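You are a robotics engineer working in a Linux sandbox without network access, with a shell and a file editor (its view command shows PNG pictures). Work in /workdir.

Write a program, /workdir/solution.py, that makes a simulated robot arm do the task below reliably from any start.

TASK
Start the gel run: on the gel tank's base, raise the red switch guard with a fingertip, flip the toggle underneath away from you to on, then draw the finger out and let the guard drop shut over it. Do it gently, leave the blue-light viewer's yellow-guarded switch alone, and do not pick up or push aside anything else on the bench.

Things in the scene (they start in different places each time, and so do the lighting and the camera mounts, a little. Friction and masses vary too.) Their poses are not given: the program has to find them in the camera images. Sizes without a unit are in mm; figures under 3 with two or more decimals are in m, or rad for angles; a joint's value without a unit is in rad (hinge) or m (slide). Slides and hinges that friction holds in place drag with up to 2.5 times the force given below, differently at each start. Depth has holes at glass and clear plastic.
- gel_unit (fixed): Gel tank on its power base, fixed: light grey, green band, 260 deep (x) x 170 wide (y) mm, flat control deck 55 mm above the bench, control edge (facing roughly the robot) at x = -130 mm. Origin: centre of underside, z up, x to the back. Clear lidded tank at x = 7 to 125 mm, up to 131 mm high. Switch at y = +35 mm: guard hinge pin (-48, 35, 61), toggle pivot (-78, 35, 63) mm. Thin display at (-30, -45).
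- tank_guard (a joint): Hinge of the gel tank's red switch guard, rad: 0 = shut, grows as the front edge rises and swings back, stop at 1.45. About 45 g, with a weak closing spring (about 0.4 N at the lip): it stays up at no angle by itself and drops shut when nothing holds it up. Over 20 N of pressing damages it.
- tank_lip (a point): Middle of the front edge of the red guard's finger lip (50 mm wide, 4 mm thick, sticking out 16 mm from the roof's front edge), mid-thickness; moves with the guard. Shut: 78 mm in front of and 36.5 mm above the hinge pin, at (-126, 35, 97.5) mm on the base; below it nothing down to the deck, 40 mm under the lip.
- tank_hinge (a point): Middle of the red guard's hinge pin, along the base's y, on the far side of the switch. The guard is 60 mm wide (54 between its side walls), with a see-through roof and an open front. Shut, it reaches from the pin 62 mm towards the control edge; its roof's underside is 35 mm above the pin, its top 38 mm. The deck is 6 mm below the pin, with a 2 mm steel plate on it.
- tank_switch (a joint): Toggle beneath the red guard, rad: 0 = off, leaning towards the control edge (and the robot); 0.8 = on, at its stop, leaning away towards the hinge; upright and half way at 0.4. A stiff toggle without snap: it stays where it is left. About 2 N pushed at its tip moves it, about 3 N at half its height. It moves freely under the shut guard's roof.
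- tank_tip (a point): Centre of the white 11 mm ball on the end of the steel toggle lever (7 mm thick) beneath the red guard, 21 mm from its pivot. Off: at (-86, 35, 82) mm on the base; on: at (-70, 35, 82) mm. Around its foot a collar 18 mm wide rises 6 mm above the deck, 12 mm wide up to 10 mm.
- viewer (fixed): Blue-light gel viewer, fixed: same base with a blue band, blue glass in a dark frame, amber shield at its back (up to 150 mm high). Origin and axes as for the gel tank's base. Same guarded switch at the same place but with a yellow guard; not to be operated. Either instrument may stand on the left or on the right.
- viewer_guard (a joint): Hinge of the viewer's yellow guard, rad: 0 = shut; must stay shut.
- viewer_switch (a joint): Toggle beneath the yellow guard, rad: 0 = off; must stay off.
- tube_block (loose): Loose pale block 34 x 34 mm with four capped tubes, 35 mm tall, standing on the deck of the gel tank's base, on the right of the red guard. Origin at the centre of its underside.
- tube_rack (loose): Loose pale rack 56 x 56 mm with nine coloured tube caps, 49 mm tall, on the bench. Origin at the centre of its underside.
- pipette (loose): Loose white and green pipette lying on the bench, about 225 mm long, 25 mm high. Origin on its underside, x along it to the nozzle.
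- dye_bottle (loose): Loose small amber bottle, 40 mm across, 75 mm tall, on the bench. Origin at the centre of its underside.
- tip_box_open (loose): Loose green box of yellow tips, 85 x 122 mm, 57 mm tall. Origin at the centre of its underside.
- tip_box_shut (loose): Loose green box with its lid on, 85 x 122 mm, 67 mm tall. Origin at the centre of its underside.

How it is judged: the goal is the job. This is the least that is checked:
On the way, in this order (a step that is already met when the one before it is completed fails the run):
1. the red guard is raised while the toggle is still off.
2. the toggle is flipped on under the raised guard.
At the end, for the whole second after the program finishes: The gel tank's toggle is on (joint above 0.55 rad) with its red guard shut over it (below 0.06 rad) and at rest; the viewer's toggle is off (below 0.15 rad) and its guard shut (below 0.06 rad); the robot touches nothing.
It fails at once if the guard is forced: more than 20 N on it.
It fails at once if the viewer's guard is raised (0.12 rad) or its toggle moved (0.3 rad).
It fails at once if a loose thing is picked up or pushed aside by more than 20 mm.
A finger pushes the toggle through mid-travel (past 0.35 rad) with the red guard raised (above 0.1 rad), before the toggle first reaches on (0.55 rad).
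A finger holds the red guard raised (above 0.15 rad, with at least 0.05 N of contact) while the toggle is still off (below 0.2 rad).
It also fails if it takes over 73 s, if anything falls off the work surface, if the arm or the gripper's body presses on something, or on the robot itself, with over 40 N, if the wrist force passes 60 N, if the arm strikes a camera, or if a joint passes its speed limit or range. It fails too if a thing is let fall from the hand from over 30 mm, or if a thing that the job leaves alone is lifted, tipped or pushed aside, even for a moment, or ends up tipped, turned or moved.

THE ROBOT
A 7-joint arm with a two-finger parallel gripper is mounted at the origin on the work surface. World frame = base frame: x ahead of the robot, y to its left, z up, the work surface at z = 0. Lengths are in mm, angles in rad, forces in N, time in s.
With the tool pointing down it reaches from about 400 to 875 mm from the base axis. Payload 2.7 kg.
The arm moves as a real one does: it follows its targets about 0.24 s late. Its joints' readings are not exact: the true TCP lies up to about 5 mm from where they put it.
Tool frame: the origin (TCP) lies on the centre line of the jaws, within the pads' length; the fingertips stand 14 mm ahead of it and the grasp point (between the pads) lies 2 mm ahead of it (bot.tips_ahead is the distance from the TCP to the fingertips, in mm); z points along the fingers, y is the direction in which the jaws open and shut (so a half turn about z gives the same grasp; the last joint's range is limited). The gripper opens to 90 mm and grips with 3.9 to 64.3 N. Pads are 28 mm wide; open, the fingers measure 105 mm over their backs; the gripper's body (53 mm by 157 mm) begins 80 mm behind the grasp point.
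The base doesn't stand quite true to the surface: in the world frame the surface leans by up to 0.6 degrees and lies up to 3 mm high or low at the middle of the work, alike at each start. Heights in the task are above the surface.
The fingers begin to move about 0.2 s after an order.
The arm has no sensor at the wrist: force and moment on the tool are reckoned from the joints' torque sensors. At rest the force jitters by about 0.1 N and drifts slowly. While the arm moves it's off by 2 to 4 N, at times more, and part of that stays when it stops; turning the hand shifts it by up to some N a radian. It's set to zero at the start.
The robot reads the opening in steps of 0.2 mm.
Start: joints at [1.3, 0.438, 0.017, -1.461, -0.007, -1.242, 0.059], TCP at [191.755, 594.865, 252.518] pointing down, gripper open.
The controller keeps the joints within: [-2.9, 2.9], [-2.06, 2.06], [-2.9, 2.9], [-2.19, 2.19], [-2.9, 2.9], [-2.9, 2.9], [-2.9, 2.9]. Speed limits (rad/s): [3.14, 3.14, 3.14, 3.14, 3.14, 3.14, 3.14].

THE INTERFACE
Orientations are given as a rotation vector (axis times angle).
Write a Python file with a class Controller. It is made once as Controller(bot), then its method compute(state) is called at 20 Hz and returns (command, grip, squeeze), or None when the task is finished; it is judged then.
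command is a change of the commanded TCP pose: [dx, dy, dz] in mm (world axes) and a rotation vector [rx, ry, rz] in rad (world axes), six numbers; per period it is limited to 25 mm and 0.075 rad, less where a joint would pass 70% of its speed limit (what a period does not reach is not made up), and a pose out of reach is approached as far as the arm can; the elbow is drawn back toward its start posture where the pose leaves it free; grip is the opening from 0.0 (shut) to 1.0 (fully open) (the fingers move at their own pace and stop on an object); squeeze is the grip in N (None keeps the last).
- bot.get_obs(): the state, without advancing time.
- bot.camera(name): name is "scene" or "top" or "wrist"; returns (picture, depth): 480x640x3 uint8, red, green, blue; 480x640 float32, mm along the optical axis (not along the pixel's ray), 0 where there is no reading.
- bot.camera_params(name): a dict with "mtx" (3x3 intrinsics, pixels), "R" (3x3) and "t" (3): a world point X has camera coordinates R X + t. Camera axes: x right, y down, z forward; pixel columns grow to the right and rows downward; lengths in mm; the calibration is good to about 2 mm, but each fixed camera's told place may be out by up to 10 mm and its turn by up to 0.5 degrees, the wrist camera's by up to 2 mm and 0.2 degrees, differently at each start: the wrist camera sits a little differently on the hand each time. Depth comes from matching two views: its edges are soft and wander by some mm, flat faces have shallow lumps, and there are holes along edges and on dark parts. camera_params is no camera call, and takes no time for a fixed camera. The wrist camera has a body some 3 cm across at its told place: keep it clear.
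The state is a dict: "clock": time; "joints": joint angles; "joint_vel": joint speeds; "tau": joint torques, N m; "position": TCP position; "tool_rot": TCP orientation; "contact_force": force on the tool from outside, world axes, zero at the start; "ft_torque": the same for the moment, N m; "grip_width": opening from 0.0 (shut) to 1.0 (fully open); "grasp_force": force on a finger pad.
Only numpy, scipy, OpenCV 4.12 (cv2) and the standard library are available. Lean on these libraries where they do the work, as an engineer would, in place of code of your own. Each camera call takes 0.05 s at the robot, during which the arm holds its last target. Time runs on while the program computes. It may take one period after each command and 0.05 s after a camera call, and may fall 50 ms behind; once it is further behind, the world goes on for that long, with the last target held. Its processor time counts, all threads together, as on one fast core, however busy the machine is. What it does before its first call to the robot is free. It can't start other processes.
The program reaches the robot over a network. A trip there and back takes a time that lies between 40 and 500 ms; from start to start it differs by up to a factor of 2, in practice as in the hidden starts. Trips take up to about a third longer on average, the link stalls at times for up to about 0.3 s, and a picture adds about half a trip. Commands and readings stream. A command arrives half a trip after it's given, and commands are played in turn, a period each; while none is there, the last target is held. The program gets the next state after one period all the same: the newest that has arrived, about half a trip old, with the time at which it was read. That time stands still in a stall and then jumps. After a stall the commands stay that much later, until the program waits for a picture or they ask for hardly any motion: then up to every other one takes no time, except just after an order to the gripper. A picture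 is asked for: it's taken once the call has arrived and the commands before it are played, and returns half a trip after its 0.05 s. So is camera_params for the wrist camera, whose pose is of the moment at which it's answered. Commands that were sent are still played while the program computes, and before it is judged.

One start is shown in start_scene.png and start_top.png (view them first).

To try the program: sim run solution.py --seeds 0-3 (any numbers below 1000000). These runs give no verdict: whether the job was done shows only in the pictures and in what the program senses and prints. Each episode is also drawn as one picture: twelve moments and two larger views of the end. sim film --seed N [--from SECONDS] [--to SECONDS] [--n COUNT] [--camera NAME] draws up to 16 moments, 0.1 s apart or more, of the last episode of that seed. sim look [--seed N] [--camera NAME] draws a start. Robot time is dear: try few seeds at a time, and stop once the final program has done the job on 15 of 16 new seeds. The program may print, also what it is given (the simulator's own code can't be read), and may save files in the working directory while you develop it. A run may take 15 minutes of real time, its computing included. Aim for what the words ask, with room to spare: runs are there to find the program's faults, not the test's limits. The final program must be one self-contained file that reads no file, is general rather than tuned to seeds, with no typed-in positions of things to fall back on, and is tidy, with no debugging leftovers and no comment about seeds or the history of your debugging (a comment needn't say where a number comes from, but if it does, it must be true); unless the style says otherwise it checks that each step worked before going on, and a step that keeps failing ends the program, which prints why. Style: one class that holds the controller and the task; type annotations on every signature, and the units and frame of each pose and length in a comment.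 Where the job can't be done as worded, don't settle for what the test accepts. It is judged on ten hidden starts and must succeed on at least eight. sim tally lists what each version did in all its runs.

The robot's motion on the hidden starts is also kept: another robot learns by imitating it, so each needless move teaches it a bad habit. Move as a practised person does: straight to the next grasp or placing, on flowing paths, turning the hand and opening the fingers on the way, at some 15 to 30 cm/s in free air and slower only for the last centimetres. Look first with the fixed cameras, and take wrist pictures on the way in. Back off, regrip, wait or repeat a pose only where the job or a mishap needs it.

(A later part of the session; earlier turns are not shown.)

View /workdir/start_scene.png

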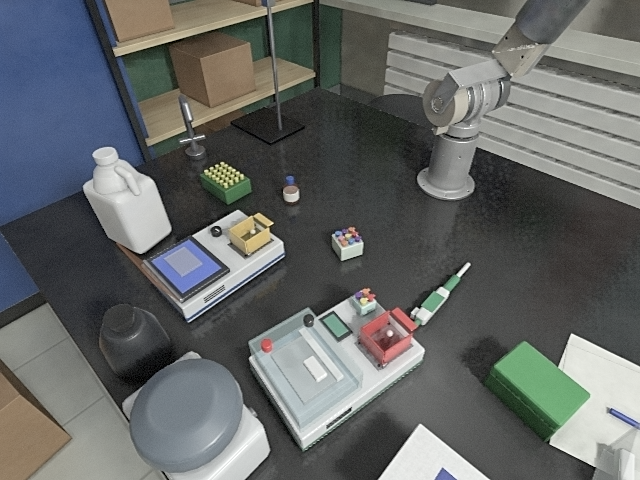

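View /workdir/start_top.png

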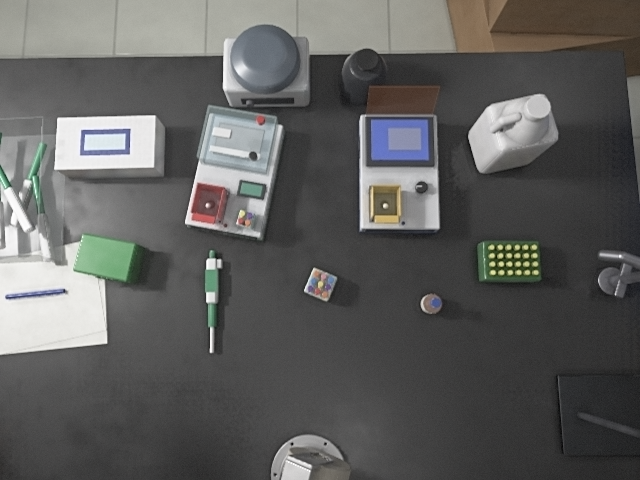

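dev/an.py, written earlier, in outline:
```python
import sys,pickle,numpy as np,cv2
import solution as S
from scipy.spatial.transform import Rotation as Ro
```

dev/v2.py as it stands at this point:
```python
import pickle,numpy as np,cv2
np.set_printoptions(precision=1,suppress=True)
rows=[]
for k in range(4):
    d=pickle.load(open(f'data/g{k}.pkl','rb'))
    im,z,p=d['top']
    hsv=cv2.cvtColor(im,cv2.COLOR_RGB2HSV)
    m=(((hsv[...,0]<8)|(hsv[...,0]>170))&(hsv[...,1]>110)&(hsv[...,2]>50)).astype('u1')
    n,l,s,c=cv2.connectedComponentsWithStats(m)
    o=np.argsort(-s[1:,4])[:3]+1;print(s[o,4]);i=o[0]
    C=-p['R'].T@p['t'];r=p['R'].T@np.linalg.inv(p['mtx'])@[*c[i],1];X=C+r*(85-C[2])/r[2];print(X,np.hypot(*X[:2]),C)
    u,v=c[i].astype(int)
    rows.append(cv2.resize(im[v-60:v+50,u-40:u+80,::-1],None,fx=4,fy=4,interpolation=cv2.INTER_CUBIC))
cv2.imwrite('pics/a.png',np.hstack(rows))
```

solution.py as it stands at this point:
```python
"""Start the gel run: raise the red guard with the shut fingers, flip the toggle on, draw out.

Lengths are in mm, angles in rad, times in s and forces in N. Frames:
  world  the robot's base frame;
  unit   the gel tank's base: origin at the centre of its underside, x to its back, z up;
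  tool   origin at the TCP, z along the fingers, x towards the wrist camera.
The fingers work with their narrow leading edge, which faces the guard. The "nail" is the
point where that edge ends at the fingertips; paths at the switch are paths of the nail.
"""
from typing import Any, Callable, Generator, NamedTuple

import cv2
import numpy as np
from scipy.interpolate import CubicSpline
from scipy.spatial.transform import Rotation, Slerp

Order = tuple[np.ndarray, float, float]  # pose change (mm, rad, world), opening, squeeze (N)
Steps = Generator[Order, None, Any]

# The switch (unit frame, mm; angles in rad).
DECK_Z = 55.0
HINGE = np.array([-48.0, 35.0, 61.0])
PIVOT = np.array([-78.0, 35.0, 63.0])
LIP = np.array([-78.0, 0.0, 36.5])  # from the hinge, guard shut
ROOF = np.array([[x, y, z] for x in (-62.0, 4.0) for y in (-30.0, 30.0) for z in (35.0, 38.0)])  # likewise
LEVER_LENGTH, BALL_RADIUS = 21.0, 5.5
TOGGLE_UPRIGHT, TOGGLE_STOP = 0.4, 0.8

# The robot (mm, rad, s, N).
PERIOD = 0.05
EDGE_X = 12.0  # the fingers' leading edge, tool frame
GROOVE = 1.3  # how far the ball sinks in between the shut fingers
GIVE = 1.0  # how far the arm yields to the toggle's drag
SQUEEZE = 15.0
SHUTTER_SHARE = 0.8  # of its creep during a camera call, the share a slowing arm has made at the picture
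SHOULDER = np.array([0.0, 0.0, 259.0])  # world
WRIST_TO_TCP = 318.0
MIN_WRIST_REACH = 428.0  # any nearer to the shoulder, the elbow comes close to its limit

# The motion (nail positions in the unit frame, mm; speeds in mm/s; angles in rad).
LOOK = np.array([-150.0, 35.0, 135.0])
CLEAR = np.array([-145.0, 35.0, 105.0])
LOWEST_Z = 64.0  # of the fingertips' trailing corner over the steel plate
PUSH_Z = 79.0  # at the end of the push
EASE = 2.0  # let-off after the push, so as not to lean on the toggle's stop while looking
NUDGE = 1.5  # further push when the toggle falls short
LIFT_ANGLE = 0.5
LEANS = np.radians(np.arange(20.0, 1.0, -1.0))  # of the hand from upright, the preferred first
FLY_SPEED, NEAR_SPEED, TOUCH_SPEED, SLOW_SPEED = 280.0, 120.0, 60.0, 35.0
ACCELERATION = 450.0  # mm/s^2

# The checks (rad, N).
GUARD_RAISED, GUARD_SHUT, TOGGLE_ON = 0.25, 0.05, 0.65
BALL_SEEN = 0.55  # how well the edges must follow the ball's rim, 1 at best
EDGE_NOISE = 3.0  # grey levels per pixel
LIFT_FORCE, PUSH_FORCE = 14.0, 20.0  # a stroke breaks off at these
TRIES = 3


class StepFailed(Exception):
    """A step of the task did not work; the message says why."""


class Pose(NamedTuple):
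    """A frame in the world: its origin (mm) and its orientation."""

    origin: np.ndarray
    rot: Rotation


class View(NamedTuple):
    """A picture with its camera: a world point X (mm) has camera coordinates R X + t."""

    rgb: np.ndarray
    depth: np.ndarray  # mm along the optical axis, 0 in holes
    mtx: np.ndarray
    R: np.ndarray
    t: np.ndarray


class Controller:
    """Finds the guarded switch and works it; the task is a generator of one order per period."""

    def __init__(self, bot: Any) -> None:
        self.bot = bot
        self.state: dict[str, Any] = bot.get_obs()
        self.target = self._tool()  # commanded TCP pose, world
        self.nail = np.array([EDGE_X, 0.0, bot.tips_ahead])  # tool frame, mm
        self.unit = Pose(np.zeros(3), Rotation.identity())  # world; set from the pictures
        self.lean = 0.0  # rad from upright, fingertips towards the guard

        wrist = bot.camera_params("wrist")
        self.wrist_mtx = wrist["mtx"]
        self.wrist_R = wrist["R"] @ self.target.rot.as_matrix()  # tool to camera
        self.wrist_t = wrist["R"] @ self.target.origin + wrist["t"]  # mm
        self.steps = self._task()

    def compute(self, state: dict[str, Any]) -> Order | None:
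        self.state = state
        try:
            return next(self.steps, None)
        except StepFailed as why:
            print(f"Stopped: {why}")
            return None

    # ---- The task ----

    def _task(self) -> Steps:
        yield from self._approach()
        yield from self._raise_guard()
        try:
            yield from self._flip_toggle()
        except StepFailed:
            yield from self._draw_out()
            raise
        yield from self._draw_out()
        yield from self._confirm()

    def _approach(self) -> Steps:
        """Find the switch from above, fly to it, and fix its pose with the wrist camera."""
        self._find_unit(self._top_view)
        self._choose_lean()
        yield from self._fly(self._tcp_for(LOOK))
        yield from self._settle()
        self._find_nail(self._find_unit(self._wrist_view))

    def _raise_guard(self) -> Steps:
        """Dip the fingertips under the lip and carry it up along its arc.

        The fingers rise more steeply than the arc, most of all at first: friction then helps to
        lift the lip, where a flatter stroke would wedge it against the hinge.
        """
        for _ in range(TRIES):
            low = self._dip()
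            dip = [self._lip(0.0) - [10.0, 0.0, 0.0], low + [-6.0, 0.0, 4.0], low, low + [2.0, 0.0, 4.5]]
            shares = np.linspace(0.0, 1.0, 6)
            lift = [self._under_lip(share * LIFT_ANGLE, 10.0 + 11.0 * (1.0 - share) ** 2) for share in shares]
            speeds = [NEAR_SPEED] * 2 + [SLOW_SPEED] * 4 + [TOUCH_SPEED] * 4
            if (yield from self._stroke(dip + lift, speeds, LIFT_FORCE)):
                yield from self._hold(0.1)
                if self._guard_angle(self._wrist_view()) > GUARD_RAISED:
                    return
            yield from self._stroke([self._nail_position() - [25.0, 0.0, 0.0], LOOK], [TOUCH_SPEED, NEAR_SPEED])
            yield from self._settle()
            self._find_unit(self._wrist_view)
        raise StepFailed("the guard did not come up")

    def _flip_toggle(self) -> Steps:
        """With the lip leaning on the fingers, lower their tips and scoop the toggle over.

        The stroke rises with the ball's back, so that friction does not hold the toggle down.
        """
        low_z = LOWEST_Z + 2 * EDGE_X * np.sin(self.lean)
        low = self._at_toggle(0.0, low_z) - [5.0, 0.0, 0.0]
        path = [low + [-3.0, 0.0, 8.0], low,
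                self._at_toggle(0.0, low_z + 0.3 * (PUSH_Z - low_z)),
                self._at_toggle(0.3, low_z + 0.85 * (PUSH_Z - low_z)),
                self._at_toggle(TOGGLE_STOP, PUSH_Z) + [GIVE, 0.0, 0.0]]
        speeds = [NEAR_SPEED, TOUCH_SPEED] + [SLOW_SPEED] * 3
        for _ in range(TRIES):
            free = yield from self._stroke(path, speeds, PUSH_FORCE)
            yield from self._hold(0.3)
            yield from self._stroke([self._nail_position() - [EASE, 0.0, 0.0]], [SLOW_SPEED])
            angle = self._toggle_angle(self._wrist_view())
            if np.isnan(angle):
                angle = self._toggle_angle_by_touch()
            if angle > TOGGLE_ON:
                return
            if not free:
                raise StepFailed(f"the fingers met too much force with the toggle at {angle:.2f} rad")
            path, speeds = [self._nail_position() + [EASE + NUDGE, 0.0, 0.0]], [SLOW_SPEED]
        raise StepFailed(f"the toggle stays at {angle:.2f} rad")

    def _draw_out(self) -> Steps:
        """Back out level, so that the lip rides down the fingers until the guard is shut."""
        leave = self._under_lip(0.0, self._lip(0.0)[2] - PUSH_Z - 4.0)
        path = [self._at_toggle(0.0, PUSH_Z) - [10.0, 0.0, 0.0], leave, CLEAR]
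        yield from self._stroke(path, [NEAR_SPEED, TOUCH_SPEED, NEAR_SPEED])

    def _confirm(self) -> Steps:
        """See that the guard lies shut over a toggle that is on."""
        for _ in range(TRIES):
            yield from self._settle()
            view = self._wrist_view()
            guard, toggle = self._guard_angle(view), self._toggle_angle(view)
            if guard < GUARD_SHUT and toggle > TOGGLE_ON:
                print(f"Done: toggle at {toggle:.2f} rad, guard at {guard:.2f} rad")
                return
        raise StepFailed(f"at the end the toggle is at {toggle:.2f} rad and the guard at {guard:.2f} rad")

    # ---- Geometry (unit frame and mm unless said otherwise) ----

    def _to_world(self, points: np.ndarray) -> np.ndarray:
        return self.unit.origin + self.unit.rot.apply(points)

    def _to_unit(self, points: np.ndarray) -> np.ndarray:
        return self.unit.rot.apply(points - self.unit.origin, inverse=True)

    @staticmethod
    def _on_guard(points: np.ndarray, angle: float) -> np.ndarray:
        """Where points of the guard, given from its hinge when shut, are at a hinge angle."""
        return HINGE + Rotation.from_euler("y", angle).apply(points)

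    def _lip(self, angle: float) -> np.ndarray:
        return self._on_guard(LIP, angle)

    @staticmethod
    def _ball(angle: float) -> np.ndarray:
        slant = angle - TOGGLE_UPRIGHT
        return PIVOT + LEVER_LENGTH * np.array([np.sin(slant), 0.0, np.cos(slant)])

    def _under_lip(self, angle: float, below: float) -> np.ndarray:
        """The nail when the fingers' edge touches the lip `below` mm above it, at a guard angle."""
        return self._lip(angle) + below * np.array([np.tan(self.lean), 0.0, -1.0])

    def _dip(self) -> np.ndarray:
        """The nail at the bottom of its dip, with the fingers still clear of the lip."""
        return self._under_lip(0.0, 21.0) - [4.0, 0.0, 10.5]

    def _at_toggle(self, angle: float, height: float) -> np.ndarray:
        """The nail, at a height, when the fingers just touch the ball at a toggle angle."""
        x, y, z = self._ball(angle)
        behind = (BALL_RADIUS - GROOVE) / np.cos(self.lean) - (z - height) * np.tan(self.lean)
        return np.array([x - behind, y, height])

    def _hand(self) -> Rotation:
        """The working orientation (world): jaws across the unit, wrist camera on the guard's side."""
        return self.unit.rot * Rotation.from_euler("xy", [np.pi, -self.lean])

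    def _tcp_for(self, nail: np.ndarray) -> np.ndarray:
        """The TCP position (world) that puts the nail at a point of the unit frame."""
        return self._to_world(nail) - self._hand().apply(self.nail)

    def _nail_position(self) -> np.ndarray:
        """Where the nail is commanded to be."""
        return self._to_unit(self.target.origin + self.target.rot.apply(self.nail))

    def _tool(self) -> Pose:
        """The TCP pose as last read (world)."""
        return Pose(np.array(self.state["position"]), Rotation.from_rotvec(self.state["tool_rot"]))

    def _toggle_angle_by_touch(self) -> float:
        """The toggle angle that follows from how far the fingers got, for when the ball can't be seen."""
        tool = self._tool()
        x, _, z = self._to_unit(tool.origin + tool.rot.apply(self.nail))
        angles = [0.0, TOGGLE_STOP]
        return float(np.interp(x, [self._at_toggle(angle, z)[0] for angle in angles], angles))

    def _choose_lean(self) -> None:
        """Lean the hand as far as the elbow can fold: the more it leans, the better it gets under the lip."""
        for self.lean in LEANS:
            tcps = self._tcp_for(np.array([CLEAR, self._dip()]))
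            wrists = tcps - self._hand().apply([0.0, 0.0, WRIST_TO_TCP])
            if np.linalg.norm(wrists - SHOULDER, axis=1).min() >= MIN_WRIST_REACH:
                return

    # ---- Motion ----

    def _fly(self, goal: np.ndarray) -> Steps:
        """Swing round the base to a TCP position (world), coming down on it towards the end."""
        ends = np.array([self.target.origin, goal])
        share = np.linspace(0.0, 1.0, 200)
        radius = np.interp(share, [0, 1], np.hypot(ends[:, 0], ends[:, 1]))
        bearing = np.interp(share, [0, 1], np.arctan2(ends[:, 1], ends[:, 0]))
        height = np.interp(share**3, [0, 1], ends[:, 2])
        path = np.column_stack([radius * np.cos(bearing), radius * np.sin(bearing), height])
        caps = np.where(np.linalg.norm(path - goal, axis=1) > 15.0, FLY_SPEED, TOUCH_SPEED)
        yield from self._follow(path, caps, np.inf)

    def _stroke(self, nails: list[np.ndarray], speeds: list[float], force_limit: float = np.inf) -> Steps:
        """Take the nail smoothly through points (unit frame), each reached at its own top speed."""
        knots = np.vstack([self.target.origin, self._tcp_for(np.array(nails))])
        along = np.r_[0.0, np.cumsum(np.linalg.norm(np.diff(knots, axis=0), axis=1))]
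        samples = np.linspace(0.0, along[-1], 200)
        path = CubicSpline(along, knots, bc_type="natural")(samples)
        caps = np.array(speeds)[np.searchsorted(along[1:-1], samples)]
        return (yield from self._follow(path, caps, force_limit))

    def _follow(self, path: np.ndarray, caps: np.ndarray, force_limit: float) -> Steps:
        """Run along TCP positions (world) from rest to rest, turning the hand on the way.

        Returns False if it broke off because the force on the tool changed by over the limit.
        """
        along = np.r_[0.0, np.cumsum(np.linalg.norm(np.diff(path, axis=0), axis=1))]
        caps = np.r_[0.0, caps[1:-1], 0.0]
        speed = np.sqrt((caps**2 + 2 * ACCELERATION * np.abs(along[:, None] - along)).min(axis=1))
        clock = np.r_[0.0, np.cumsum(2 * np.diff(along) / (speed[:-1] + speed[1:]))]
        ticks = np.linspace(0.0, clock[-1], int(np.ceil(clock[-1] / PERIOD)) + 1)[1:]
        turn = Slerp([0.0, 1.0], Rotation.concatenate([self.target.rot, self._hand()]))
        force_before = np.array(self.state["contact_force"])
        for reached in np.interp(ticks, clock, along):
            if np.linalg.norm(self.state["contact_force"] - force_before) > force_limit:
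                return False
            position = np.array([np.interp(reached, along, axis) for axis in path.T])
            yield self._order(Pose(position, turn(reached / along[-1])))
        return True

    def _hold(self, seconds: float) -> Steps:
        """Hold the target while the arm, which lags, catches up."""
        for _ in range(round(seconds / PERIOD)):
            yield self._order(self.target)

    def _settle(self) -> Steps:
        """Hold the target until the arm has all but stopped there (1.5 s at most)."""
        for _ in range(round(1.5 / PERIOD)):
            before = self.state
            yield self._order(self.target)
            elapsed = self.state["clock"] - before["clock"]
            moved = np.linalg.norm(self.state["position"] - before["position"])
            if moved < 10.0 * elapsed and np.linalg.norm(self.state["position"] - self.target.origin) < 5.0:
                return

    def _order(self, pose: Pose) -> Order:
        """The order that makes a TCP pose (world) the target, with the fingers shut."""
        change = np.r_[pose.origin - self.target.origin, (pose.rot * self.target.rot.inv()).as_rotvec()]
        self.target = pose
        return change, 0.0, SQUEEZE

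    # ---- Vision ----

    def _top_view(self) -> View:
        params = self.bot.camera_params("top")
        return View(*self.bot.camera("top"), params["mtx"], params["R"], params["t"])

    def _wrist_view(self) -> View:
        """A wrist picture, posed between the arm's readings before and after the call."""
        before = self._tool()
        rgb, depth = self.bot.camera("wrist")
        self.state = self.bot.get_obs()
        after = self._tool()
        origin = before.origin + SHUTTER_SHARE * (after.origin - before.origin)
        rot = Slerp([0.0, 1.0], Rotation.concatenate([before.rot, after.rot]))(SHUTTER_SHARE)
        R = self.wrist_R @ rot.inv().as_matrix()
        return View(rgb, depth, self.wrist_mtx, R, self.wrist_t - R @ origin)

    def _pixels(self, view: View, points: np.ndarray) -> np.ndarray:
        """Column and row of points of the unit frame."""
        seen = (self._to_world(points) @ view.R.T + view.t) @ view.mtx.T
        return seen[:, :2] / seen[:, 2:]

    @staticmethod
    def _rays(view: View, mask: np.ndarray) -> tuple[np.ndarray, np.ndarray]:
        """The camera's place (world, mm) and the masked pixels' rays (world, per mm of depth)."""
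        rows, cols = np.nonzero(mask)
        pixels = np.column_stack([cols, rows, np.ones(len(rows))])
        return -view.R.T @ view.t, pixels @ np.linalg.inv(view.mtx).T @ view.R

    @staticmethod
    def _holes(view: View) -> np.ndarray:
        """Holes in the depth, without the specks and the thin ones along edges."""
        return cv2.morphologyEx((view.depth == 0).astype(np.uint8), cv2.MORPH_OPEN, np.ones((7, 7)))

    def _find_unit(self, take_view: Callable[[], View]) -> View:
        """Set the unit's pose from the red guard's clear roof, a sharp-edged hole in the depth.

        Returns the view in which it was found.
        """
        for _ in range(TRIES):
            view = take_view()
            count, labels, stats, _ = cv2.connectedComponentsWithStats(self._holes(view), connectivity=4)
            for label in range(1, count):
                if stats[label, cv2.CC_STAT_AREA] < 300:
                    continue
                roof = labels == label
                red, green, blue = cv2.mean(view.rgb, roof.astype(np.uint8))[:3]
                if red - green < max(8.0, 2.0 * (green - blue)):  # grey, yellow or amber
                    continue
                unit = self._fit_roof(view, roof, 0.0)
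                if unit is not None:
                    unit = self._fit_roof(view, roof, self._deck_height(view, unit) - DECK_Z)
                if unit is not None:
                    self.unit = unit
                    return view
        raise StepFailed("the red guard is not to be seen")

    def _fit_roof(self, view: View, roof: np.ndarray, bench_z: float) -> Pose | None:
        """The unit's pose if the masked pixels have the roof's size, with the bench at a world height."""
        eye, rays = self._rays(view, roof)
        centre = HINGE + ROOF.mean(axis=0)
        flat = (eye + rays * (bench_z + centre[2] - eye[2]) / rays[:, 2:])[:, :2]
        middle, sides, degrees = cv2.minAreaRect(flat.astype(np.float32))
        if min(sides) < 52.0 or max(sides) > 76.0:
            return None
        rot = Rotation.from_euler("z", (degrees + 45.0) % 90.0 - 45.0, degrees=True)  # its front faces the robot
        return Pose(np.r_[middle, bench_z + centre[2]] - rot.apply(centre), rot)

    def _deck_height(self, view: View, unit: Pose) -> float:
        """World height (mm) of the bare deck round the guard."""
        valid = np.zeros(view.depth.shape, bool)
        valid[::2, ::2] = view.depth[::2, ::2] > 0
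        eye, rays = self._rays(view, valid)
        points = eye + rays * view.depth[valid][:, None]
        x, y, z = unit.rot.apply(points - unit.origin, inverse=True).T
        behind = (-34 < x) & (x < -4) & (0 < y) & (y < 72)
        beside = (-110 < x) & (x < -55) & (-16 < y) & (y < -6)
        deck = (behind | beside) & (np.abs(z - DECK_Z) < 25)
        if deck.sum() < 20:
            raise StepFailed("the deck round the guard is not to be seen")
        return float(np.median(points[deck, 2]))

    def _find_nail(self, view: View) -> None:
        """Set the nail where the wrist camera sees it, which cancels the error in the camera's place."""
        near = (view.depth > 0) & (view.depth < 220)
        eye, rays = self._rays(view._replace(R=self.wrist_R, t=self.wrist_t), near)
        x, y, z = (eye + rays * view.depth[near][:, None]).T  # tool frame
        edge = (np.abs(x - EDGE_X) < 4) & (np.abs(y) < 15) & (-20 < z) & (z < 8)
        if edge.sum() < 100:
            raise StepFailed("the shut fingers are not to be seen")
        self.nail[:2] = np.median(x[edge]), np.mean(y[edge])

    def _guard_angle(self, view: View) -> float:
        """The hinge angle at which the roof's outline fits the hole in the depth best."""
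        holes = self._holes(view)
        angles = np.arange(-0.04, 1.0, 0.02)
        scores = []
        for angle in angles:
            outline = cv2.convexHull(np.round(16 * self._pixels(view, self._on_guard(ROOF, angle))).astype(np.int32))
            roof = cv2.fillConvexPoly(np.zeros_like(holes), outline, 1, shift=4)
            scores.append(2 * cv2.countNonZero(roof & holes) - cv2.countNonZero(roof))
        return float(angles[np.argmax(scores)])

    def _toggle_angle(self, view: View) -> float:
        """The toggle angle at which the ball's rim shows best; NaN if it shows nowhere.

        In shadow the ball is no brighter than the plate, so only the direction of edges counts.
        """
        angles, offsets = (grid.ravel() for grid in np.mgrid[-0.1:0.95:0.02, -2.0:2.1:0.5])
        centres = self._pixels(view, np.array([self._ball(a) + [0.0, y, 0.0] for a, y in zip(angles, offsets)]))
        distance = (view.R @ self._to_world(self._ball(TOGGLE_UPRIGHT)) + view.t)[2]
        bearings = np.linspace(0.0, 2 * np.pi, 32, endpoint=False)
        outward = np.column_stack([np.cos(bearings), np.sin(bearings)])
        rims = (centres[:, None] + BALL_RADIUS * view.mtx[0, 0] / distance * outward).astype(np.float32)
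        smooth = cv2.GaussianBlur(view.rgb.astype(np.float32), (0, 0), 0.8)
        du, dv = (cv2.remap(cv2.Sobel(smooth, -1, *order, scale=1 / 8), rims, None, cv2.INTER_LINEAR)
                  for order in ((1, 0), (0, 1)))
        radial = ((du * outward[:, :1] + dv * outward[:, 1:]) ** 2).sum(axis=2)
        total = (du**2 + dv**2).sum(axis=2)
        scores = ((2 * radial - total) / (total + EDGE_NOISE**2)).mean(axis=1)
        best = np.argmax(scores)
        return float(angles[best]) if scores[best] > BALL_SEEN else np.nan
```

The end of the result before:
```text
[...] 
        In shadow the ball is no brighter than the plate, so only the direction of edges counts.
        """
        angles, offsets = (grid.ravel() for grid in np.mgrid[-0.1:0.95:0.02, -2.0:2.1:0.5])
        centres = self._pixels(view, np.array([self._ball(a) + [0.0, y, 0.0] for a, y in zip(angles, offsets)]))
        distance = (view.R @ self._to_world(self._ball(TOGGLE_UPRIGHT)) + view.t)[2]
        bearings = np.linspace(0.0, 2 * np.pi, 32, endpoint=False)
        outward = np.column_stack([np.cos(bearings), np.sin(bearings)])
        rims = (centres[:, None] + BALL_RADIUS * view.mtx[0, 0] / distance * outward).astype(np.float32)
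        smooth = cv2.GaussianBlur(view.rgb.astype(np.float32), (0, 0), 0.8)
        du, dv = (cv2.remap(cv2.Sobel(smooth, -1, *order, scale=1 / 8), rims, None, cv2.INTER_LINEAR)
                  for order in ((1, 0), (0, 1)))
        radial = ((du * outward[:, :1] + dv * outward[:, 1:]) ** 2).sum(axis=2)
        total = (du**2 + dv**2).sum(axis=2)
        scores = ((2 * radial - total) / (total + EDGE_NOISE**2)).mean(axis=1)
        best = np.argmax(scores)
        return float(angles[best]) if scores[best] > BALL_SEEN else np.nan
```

```bash
cd /workdir; python3 dev/an.py v 13 | awk '$1>9.3 && $1<11.1'; echo; python3 dev/an.py v 12 | awk '$1>10 && $1<11.6'
```

```text
9.31 [-74.4  35.   79.1] [-92.4  35.7  71.3] [-1.6 -0.2  0.1]
9.36 [-72.9  35.   79. ] [-92.4  35.8  71.1] [-1.4  0.1 -0.1]
9.41 [-72.3  35.   79. ] [-92.3  35.8  71. ] [-2.3  0.4  0.4]
9.46 [-72.3  35.   79. ] [-91.   35.4  71.7] [-1.3  0.5 -1.1]
9.51 [-72.3  35.   79. ] [-89.   35.   72.9] [-2.5 -0.1 -1.9]
9.55 [-72.3  35.   79. ] [-88.1  35.1  73.7] [-2.2 -1.2 -2.8]
9.60 [-72.3  35.   79. ] [-87.2  34.9  74.7] [-2.9 -0.3 -2.9]
9.63 [-72.3  35.   79. ] [-86.4  34.6  75.4] [-2.9 -0.5 -2.7]
9.70 [-72.3  35.   79. ] [-84.5  34.1  76.9] [-1.7  0.4 -1.9]
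9.73 [-72.8  35.   79. ] [-83.5  33.9  77.5] [-2.7  0.7 -2.2]
9.81 [-73.9  35.   79. ] [-81.1  33.8  78.4] [-3.9  0.3 -2. ]
9.86 [-74.3  35.   79. ] [-79.3  33.8  78.8] [-3.8 -0.8 -2.4]
9.88 [-74.9  35.   79. ] [-78.4  33.9  78.9] [-3.9 -1.  -2.8]
10.46 [-76.5  35.   79. ] [-73.8  34.9  78.9] [-11.9  -6.5   5.5]
10.53 [-79.3  35.   78.9] [-73.7  34.8  78.8] [-12.5  -6.    7. ]
10.57 [-83.2  35.   78.9] [-73.7  34.8  78.8] [-12.9  -5.7   7.7]
10.62 [-88.2  35.   78.8] [-73.7  34.8  78.8] [-13.   -5.6   7.5]
10.67 [-93.5  35.   78.9] [-73.7  34.8  78.8] [-13.1  -5.4   7.7]
10.72 [-97.8  35.   78.9] [-73.7  34.8  78.8] [-13.4  -5.3   8.1]
10.76 [-101.    35.    79.1] [-73.7  34.8  78.7] [-13.5  -5.    8.7]
10.82 [-104.    35.    79.2] [-73.8  34.8  78.7] [-10.9  -5.2   8.4]
10.88 [-107.    35.    79.4] [-74.1  35.1  78.7] [-3.4 -6.4  1.7]
10.93 [-110.    35.    79.7] [-74.6  35.9  78.7] [-0.  -3.3 -0.1]
10.97 [-112.9   35.    80.2] [-75.7  36.8  78.7] [ 1.4 -1.7 -0.6]
11.03 [-115.8   35.    80.8] [-79.5  37.6  78.6] [ 0.9 -1.1 -1.4]
11.07 [-118.7   35.    81.6] [-84.1  37.7  78.6] [ 1.1 -0.8 -0.4]

10.03 [-72.1  35.   79. ] [-89.8  35.9  74.6] [-0.1 -0.  -0.9]
10.09 [-72.1  35.   79. ] [-88.1  35.7  75.4] [-5.2  2.7 -0. ]
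10.15 [-72.1  35.   79. ] [-86.7  35.4  76.1] [-5.6  2.1  0.6]
10.21 [-72.1  35.   79. ] [-84.8  35.1  76.9] [-5.4  2.5  0.1]
10.26 [-72.1  35.   79. ] [-83.1  34.8  77.4] [-6.   1.9  0.6]
10.31 [-72.1  35.   79. ] [-81.3  34.7  77.8] [-5.7  1.6  0.4]
10.36 [-72.5  35.   79. ] [-79.5  34.7  78.2] [-6.1  1.1  0.2]
10.38 [-73.6  35.   79. ] [-78.6  34.7  78.3] [-5.4  0.8 -0.4]
10.43 [-74.1  35.   79. ] [-77.4  34.7  78.4] [-4.7 -0.2 -0.7]
10.49 [-74.6  35.   79. ] [-76.   34.8  78.5] [-4.4 -2.  -1.5]
10.97 [-76.3  35.   78.9] [-73.8  35.   77.9] [-4.5 -3.1  0.9]
11.02 [-79.   35.   78.9] [-73.8  35.   77.9] [-4.2 -3.4  0.8]
11.07 [-82.8  35.   78.8] [-73.7  35.   77.8] [-4.7 -3.5  1.4]
11.10 [-87.7  35.   78.8] [-73.7  35.   77.8] [-4.8 -3.8  1.5]
11.16 [-93.   35.   78.8] [-73.7  35.   77.8] [-4.9 -3.4  1.9]
11.21 [-97.3  35.   78.9] [-73.7  35.1  77.8] [-5.1 -3.6  1.7]
11.25 [-100.5   35.    79.1] [-73.7  35.   77.8] [-5.  -3.4  1.9]
11.28 [-103.5   35.    79.3] [-73.7  35.   77.7] [-4.7 -3.2  1.7]
11.32 [-106.4   35.    79.5] [-73.7  35.1  77.9] [-5.2 -3.6 -0.7]
11.41 [-109.3   35.    79.9] [-74.1  35.2  78.2] [-0.7 -2.2 -4. ]
11.47 [-112.2   35.    80.4] [-75.2  35.6  78.8] [ 1.3 -1.1 -2.6]
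11.52 [-115.1   35.    81.1] [-77.9  36.   79.2] [ 1.7 -1.4 -1.5]
11.57 [-117.9   35.    81.9] [-82.   36.1  79.4] [ 1.1  0.  -1.9]
```

```bash
cd /workdir; cat > dev/tq.py <<'E'
import sys;sys.path.insert(0,'dev')
from an import *
np.set_printoptions(precision=2)
for k in (5,13,4,11):
    d,c=load(k);L=[l[0] for l in d['log']]
    A=np.array([c._to_unit(s['position']+Ro.from_rotvec(s['tool_rot']).apply(c.nail)) for s in L]);T=np.array([s['clock'] for s in L])
    F=np.array([c.unit.rot.inv().apply(s['contact_force']) for s in L]);M=np.array([c.unit.rot.inv().apply(s['ft_torque']) for s in L])
    tv=[st['clock'] for v,st in d['views']]
    pre=(T>tv[2])&(A[:,0]<-91)&(A[:,2]<85)&(T<tv[3]);F-=F[pre].mean(0);M-=M[pre].mean(0)
    f=np.linalg.norm(F,axis=1)*(A[:,0]>-76)*(T>tv[2]);top=f>.8*f.max();Fm=F[top].mean(0);Mm=M[top].mean(0)
    tcp=c._to_unit(L[np.argmax(f)]['position'])
    # My = rz*Fx - rx*Fz, contact on the finger edge
    zs=np.arange(60,160);rx=A[np.argmax(f),0]-(zs-A[np.argmax(f),2])*np.tan(c.lean)-tcp[0]
    print(k,Fm,Mm,'contact z',zs[np.argmin(abs(((zs-tcp[2])*Fm[0]-rx*Fm[2])/1000-Mm[1]))])
    i=np.argmax(f);print('  dq',(L[i]['joints']-L[i-6]['joints'])*1000)
E
python3 dev/tq.py
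```

```text
5 [-24.68  -2.57  18.74] [-0.51  3.79 -0.19] contact z 60
  dq [ -8.95  -0.04  11.27  -0.09 -10.15  -0.24   8.81]
13 [-11.2   -5.7    7.17] [-0.5   2.04 -0.61] contact z 60
  dq [-2.17 -0.02  2.62  0.02 -2.23 -0.12  1.22]
4 [-10.21   0.19   4.84] [0.07 1.9  0.04] contact z 60
  dq [-1.22 -0.04  1.81  0.01 -2.42 -0.05  1.76]
11 [-5.9  -2.51 -1.64] [-0.41  1.09 -0.23] contact z 60
  dq [ 0.04  0.01  0.16 -0.04 -1.34 -0.04  3.97]
```

```bash
cd /workdir; python3 - <<'E'
s=open('solution.py').read()
def rep(a,b):
    global s
    assert s.count(a)==1,a
    s=s.replace(a,b)
rep("GIVE = 1.0  # how far the arm yields to the toggle's drag","GIVE = 0.5  # push past the toggle's stop, as the arm yields to its drag")
rep("EASE = 2.0","EASE = 2.5")
rep("        self.unit = Pose(np.zeros(3), Rotation.identity())  # world; set from the pictures","        self.unit: Pose  # the unit frame in the world, set from the pictures")
rep("# ---- The task ----","# ---- The task (paths and offsets are the nail's: unit frame, mm) ----")
rep("# ---- Motion ----","# ---- Motion (mm, mm/s, N) ----")
rep("# ---- Vision ----","# ---- Vision (mm, rad, pixels) ----")
rep("        for self.lean in LEANS:\n","        for lean in LEANS:\n            self.lean = float(lean)\n")
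rep("# tool frame\n        edge","# tool frame, mm\n        edge")
i=s.index("            count, labels, stats, _ =");j=s.index("                unit = self._fit_roof(view, roof, 0.0)")
s=s[:i]+"            for roof in self._red_holes(view):\n"+s[j:]
rep('''    def _find_unit(''','''    def _red_holes(self, view: View) -> list[np.ndarray]:
        """Masks of the large holes in the depth that look red rather than yellow, the reddest first."""
        _, labels, stats, _ = cv2.connectedComponentsWithStats(self._holes(view), connectivity=4)
        found = []
        for label in 1 + np.flatnonzero(stats[1:, cv2.CC_STAT_AREA] > 300):
            mask = labels == label
            red, green, blue = view.rgb[mask].mean(axis=0)
            found.append((red - green - abs(green - blue), mask))
        return [mask for redness, mask in sorted(found, key=lambda hole: -hole[0]) if redness > MIN_REDNESS]

    def _find_unit(''')
rep("EDGE_NOISE = 3.0  # grey levels per pixel\n","EDGE_NOISE = 3.0  # grey levels per pixel\nMIN_REDNESS = 5.0  # grey levels\n")
rep("        behind = (-34 < x)","        # Strips of the deck (unit frame) behind the guard and between it and the tube block.\n        behind = (-34 < x)")
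open('solution.py','w').write(s)
E
cat > dev/off.py <<'E'
import sys;sys.path.insert(0,'dev')
from an import *
for k in range(14):
    d,c=load(k);ref=c.unit.origin.copy();o=''
    for i in(0,1):
        v=S.View(*d['views'][i][0]);c._find_unit(lambda:v)
        o+=' %s %s'%(c.unit.origin-ref,[int((lambda r,g,b:r-g-abs(g-b))(*v.rgb[m].mean(0))) for m in c._red_holes(v)])
    print(k,o)
E
python3 dev/off.py; awk 'length>120' solution.py; sim run solution.py --seeds 200-203
```

```text
0  [ 9.4 -2.6 -0.4] [48, 10] [-0.5  0.1 -0. ] [51]
1  [5.7 4.6 0.1] [35, 11] [-0.5  0.1  0. ] [38, 10]
2  [ 0.5  2.3 -5.6] [34, 9] [-0.5  0.1 -0. ] [32]
3  [-2.9 -9.2  2.3] [40, 10] [-0.5  0.1  0.1] [49, 9]
4  [6.  5.1 0.2] [35, 11] [-0.5  0.1 -0. ] [38, 9]
5  [-2.9 -9.2  2.1] [40, 10] [-0.5 -0.   0. ] [49]
6  [7.3 5.4 0.8] [41, 12] [-0.5  0.  -0. ] [45]
7  [-1.4 15.3 -8. ] [43, 9] [-0.5 -0.1 -0. ] [41]
8  [-1.4 -5.9 -7. ] [43, 13] [-0.5 -0.   0. ] [49, 10]
9  [ -2.3 -15.6  -5.3] [45, 14] [-0.5  0.1 -0. ] [51]
10  [13.4 12.5 -6.6] [42, 9] [0. 0. 0.] [44]
11  [-8.2  2.7 -7.1] [46, 11] [0. 0. 0.] [45]
12  [ -2.4 -10.3  -7.4] [38, 9] [0. 0. 0.] [35]
13  [-0.8 -5.6 -7. ] [43, 13] [0. 0. 0.] [49, 10]
seed 200: ran (11.95 s)
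  peaks (forces smoothed over 0.04 s; joint_speed as a share of its limit): {'wrist_N': 7.64, 'joint_speed': 0.18}
  printed:
    Done: toggle at 0.82 rad, guard at 0.00 rad
seed 201: ran (12.88 s)
  peaks (forces smoothed over 0.04 s; joint_speed as a share of its limit): {'wrist_N': 8.32, 'joint_speed': 0.16}
  printed:
    Done: toggle at 0.80 rad, guard at 0.00 rad
seed 202: ran (12.84 s)
  peaks (forces smoothed over 0.04 s; joint_speed as a share of its limit): {'wrist_N': 6.84, 'joint_speed': 0.17}
  printed:
    Done: toggle at 0.76 rad, guard at 0.02 rad
seed 203: ran (13.36 s)
  peaks (forces smoothed over 0.04 s; joint_speed as a share of its limit): {'wrist_N': 6.84, 'joint_speed': 0.17}
  printed:
    Done: toggle at 0.90 rad, guard at 0.04 rad
seed 200 drawn, picture: /workdir/pics/film_23_200.png
seed 201 drawn, picture: /workdir/pics/film_23_201.png
seed 202 drawn, picture: /workdir/pics/film_23_202.png
seed 203 drawn, picture: /workdir/pics/film_23_203.png
4 run
```

View /workdir/pics/film_23_203.png

```bash
cd /workdir; sim film --seed 203 --from 4.5 --to 13.3 --n 16 --camera wrist; sim run solution.py --seeds 204-209
```

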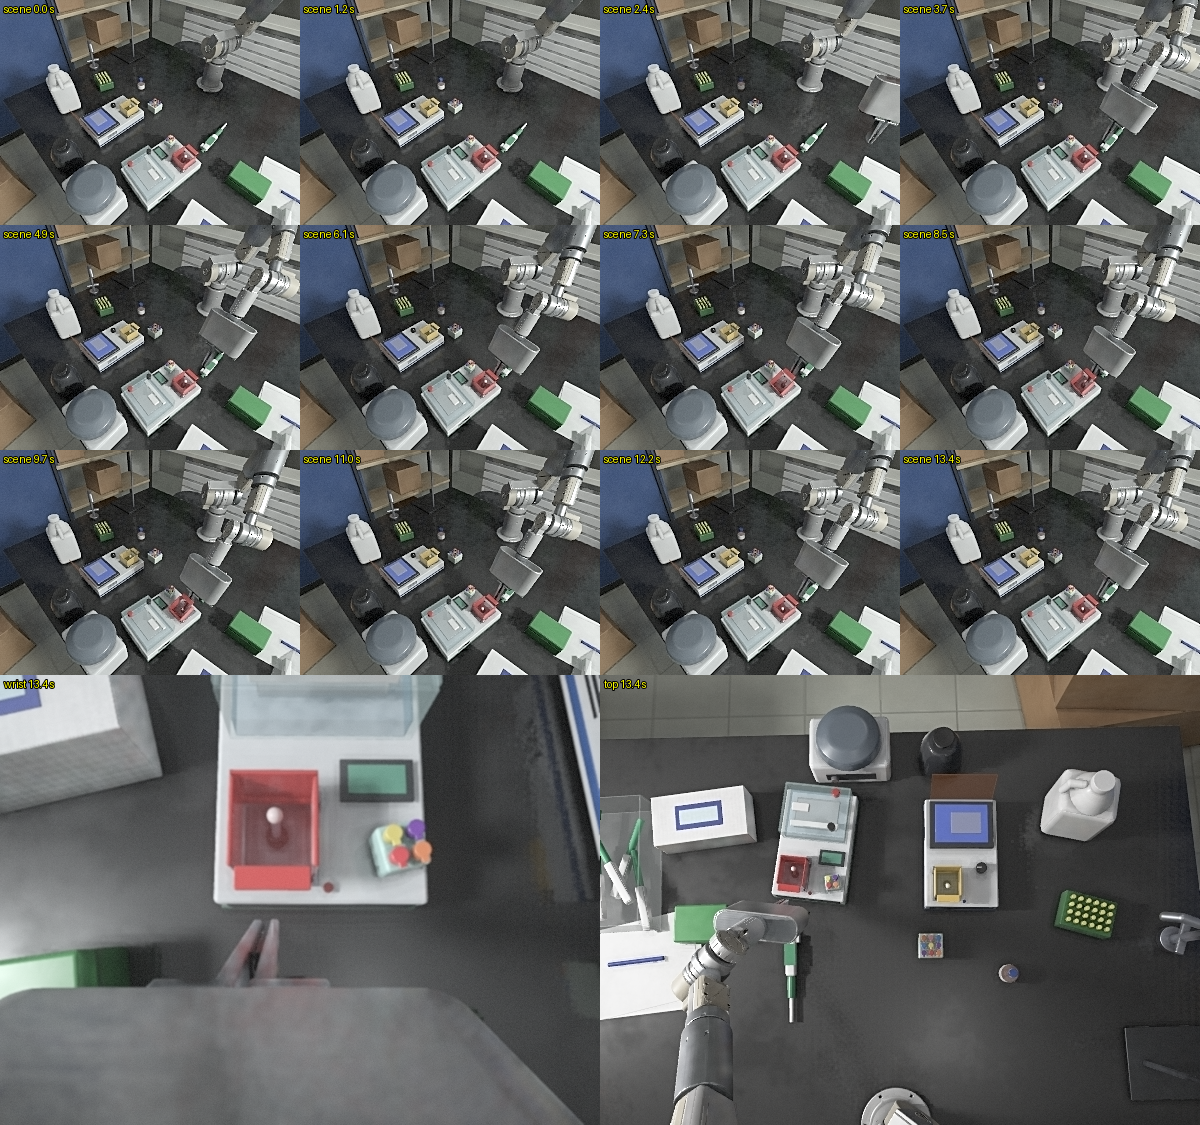

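```text
picture: /workdir/pics/part_1_203.png
seed 204: ran (12.2 s)
  peaks (forces smoothed over 0.04 s; joint_speed as a share of its limit): {'wrist_N': 5.86, 'joint_speed': 0.17}
  printed:
    Done: toggle at 0.74 rad, guard at -0.02 rad
seed 205: ran (12.82 s, 0.05 s of it while the program computed)
  peaks (forces smoothed over 0.04 s; joint_speed as a share of its limit): {'wrist_N': 6.06, 'joint_speed': 0.16}
  printed:
    Done: toggle at 0.76 rad, guard at -0.02 rad
seed 206: ran (11.91 s, 0.06 s of it while the program computed)
  peaks (forces smoothed over 0.04 s; joint_speed as a share of its limit): {'wrist_N': 6.92, 'joint_speed': 0.16}
  printed:
    Done: toggle at 0.80 rad, guard at 0.00 rad
seed 207: ran (12.08 s)
  peaks (forces smoothed over 0.04 s; joint_speed as a share of its limit): {'wrist_N': 4.54, 'joint_speed': 0.16}
  printed:
    Done: toggle at 0.88 rad, guard at 0.00 rad
seed 208: ran (12.95 s)
  peaks (forces smoothed over 0.04 s; joint_speed as a share of its limit): {'wrist_N': 6.36, 'joint_speed': 0.17}
  printed:
    Done: toggle at 0.80 rad, guard at 0.00 rad
seed 209: ran (13.77 s)
  peaks (forces smoothed over 0.04 s; joint_speed as a share of its limit): {'wrist_N': 12.33, 'joint_speed': 0.13}
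  printed:
    Done: toggle at 0.86 rad, guard at -0.02 rad
seed 204 drawn, picture: /workdir/pics/film_29_204.png
seed 205 drawn, picture: /workdir/pics/film_29_205.png
seed 206 drawn, picture: /workdir/pics/film_29_206.png
seed 207 drawn, picture: /workdir/pics/film_29_207.png
seed 208 drawn, picture: /workdir/pics/film_29_208.png
seed 209 drawn, picture: /workdir/pics/film_29_209.png
6 run
```

View /workdir/pics/part_1_203.png

```bash
cd /workdir; sim run solution.py --seeds 210-215; sim tally; python3 - <<'E'
import cv2,glob,numpy as np
T=[]
for s in range(200,216):
    im=cv2.imread(glob.glob(f'pics/film_*_{s}.png')[0])
    t=np.hstack([im[730:960,170:460],im[750:980,720:1060]]).copy();cv2.putText(t,str(s),(3,20),0,.7,(0,255,255),2);T.append(t)
T+=[T[0]*0]*2
cv2.imwrite('pics/a.png',np.vstack([np.hstack(T[i:i+3]) for i in range(0,18,3)]))
E
```

View /workdir/pics/a.png

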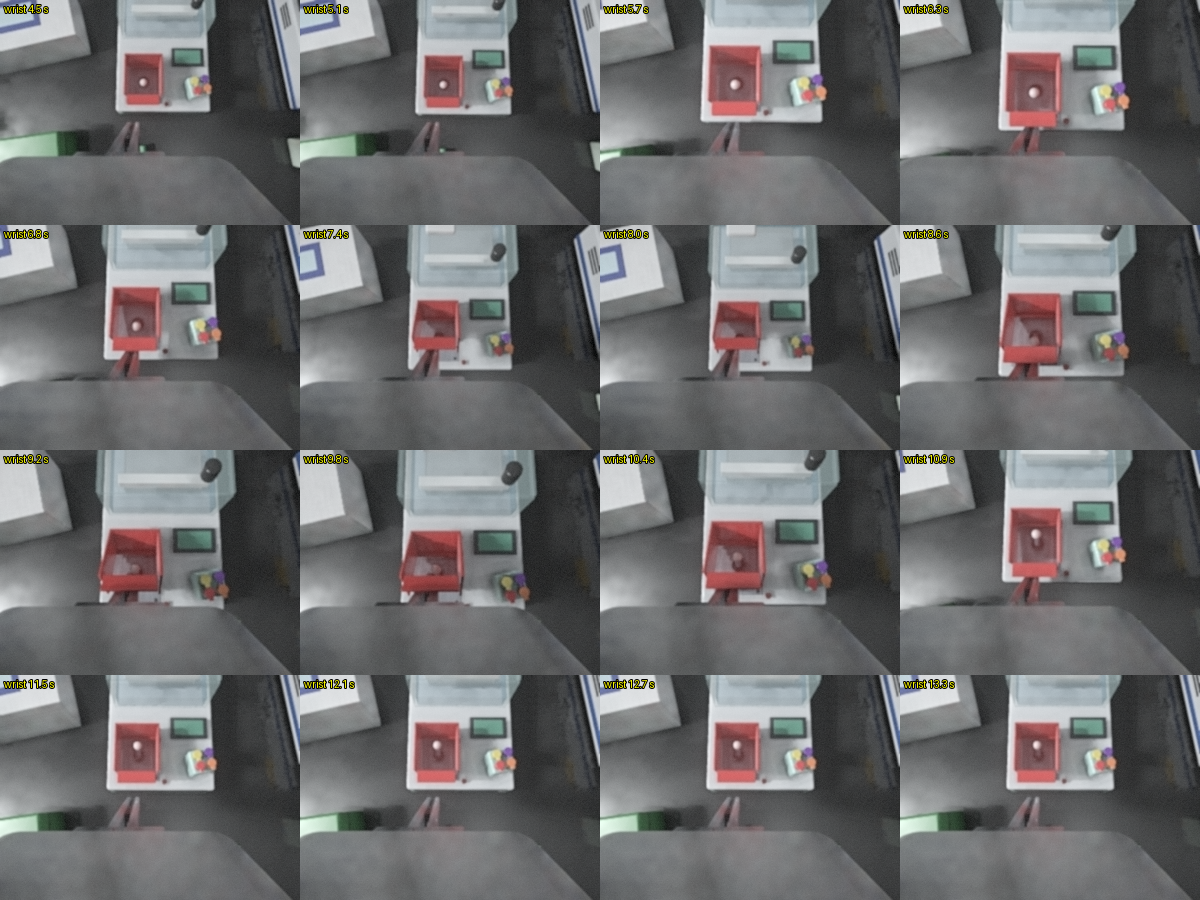

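```text
seed 210: ran (14.62 s)
  peaks (forces smoothed over 0.04 s; joint_speed as a share of its limit): {'wrist_N': 12.39, 'joint_speed': 0.16}
  printed:
    Done: toggle at 0.78 rad, guard at 0.00 rad
seed 211: ran (13.04 s)
  peaks (forces smoothed over 0.04 s; joint_speed as a share of its limit): {'wrist_N': 5.85, 'joint_speed': 0.16}
  printed:
    Done: toggle at 0.74 rad, guard at 0.00 rad
seed 212: ran (14.01 s)
  peaks (forces smoothed over 0.04 s; joint_speed as a share of its limit): {'wrist_N': 7.18, 'joint_speed': 0.18}
  printed:
    Done: toggle at 0.80 rad, guard at 0.00 rad
seed 213: ran (13.61 s)
  peaks (forces smoothed over 0.04 s; joint_speed as a share of its limit): {'wrist_N': 14.3, 'joint_speed': 0.14}
  printed:
    Done: toggle at 0.80 rad, guard at 0.00 rad
seed 214: ran (12.62 s)
  peaks (forces smoothed over 0.04 s; joint_speed as a share of its limit): {'wrist_N': 5.83, 'joint_speed': 0.17}
  printed:
    Done: toggle at 0.76 rad, guard at 0.00 rad
seed 215: ran (12.95 s)
  peaks (forces smoothed over 0.04 s; joint_speed as a share of its limit): {'wrist_N': 6.67, 'joint_speed': 0.17}
  printed:
    Done: toggle at 0.82 rad, guard at 0.00 rad
seed 210 drawn, picture: /workdir/pics/film_35_210.png
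seed 211 drawn, picture: /workdir/pics/film_35_211.png
seed 212 drawn, picture: /workdir/pics/film_35_212.png
seed 213 drawn, picture: /workdir/pics/film_35_213.png
seed 214 drawn, picture: /workdir/pics/film_35_214.png
seed 215 drawn, picture: /workdir/pics/film_35_215.png
6 run
version 1, dev/grab.py: 4 runs, on seeds 0-3; peak wrist force 0 N, highest fall 0 mm, largest shift of a thing to be left alone 0 mm
version 2, dev/kin.py: 1 runs, on seeds 0; peak wrist force 1 N, highest fall 0 mm, largest shift of a thing to be left alone 0 mm
version 3, dev/t.py: 1 runs, on seeds 0; peak wrist force 11 N, highest fall 0 mm, largest shift of a thing to be left alone 0 mm
version 4, dev/t.py: 3 runs, on seeds 3,13,15; peak wrist force 13 N, highest fall 0 mm, largest shift of a thing to be left alone 0 mm
version 5, dev/t.py: 2 runs, on seeds 3,13; peak wrist force 35 N, highest fall 0 mm, largest shift of a thing to be left alone 0 mm
version 6, dev/t.py: 4 runs, on seeds 100-103; peak wrist force 17 N, highest fall 0 mm, largest shift of a thing to be left alone 0 mm
version 7, dev/t.py: 4 runs, on seeds 101,104-106; peak wrist force 16 N, highest fall 0 mm, largest shift of a thing to be left alone 0 mm
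version 8, solution.py as it stands: 16 runs, on seeds 200-215; peak wrist force 14 N, highest fall 0 mm, largest shift of a thing to be left alone 0 mm
```

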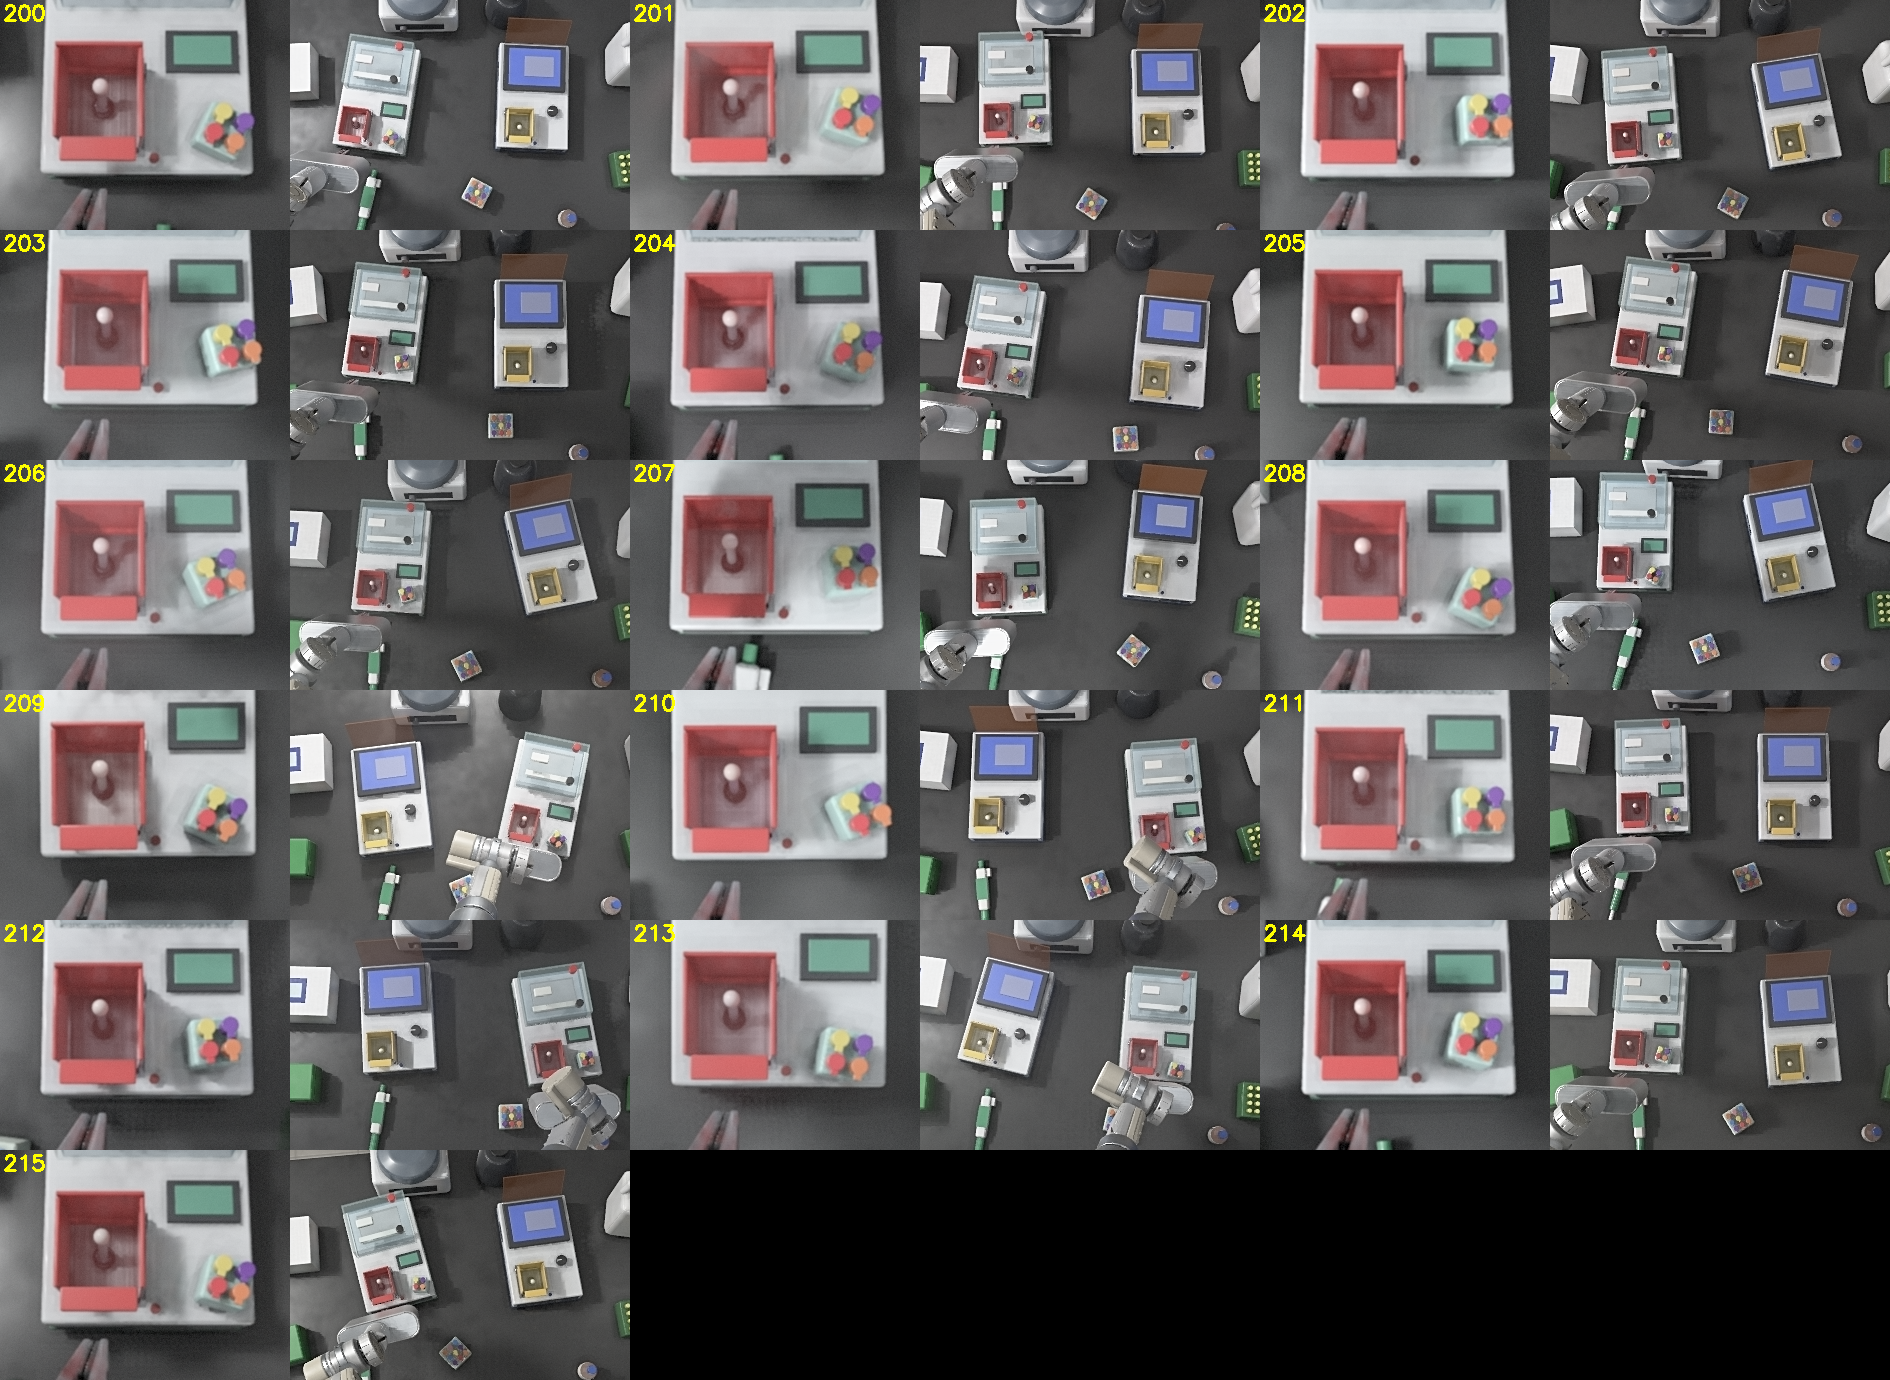

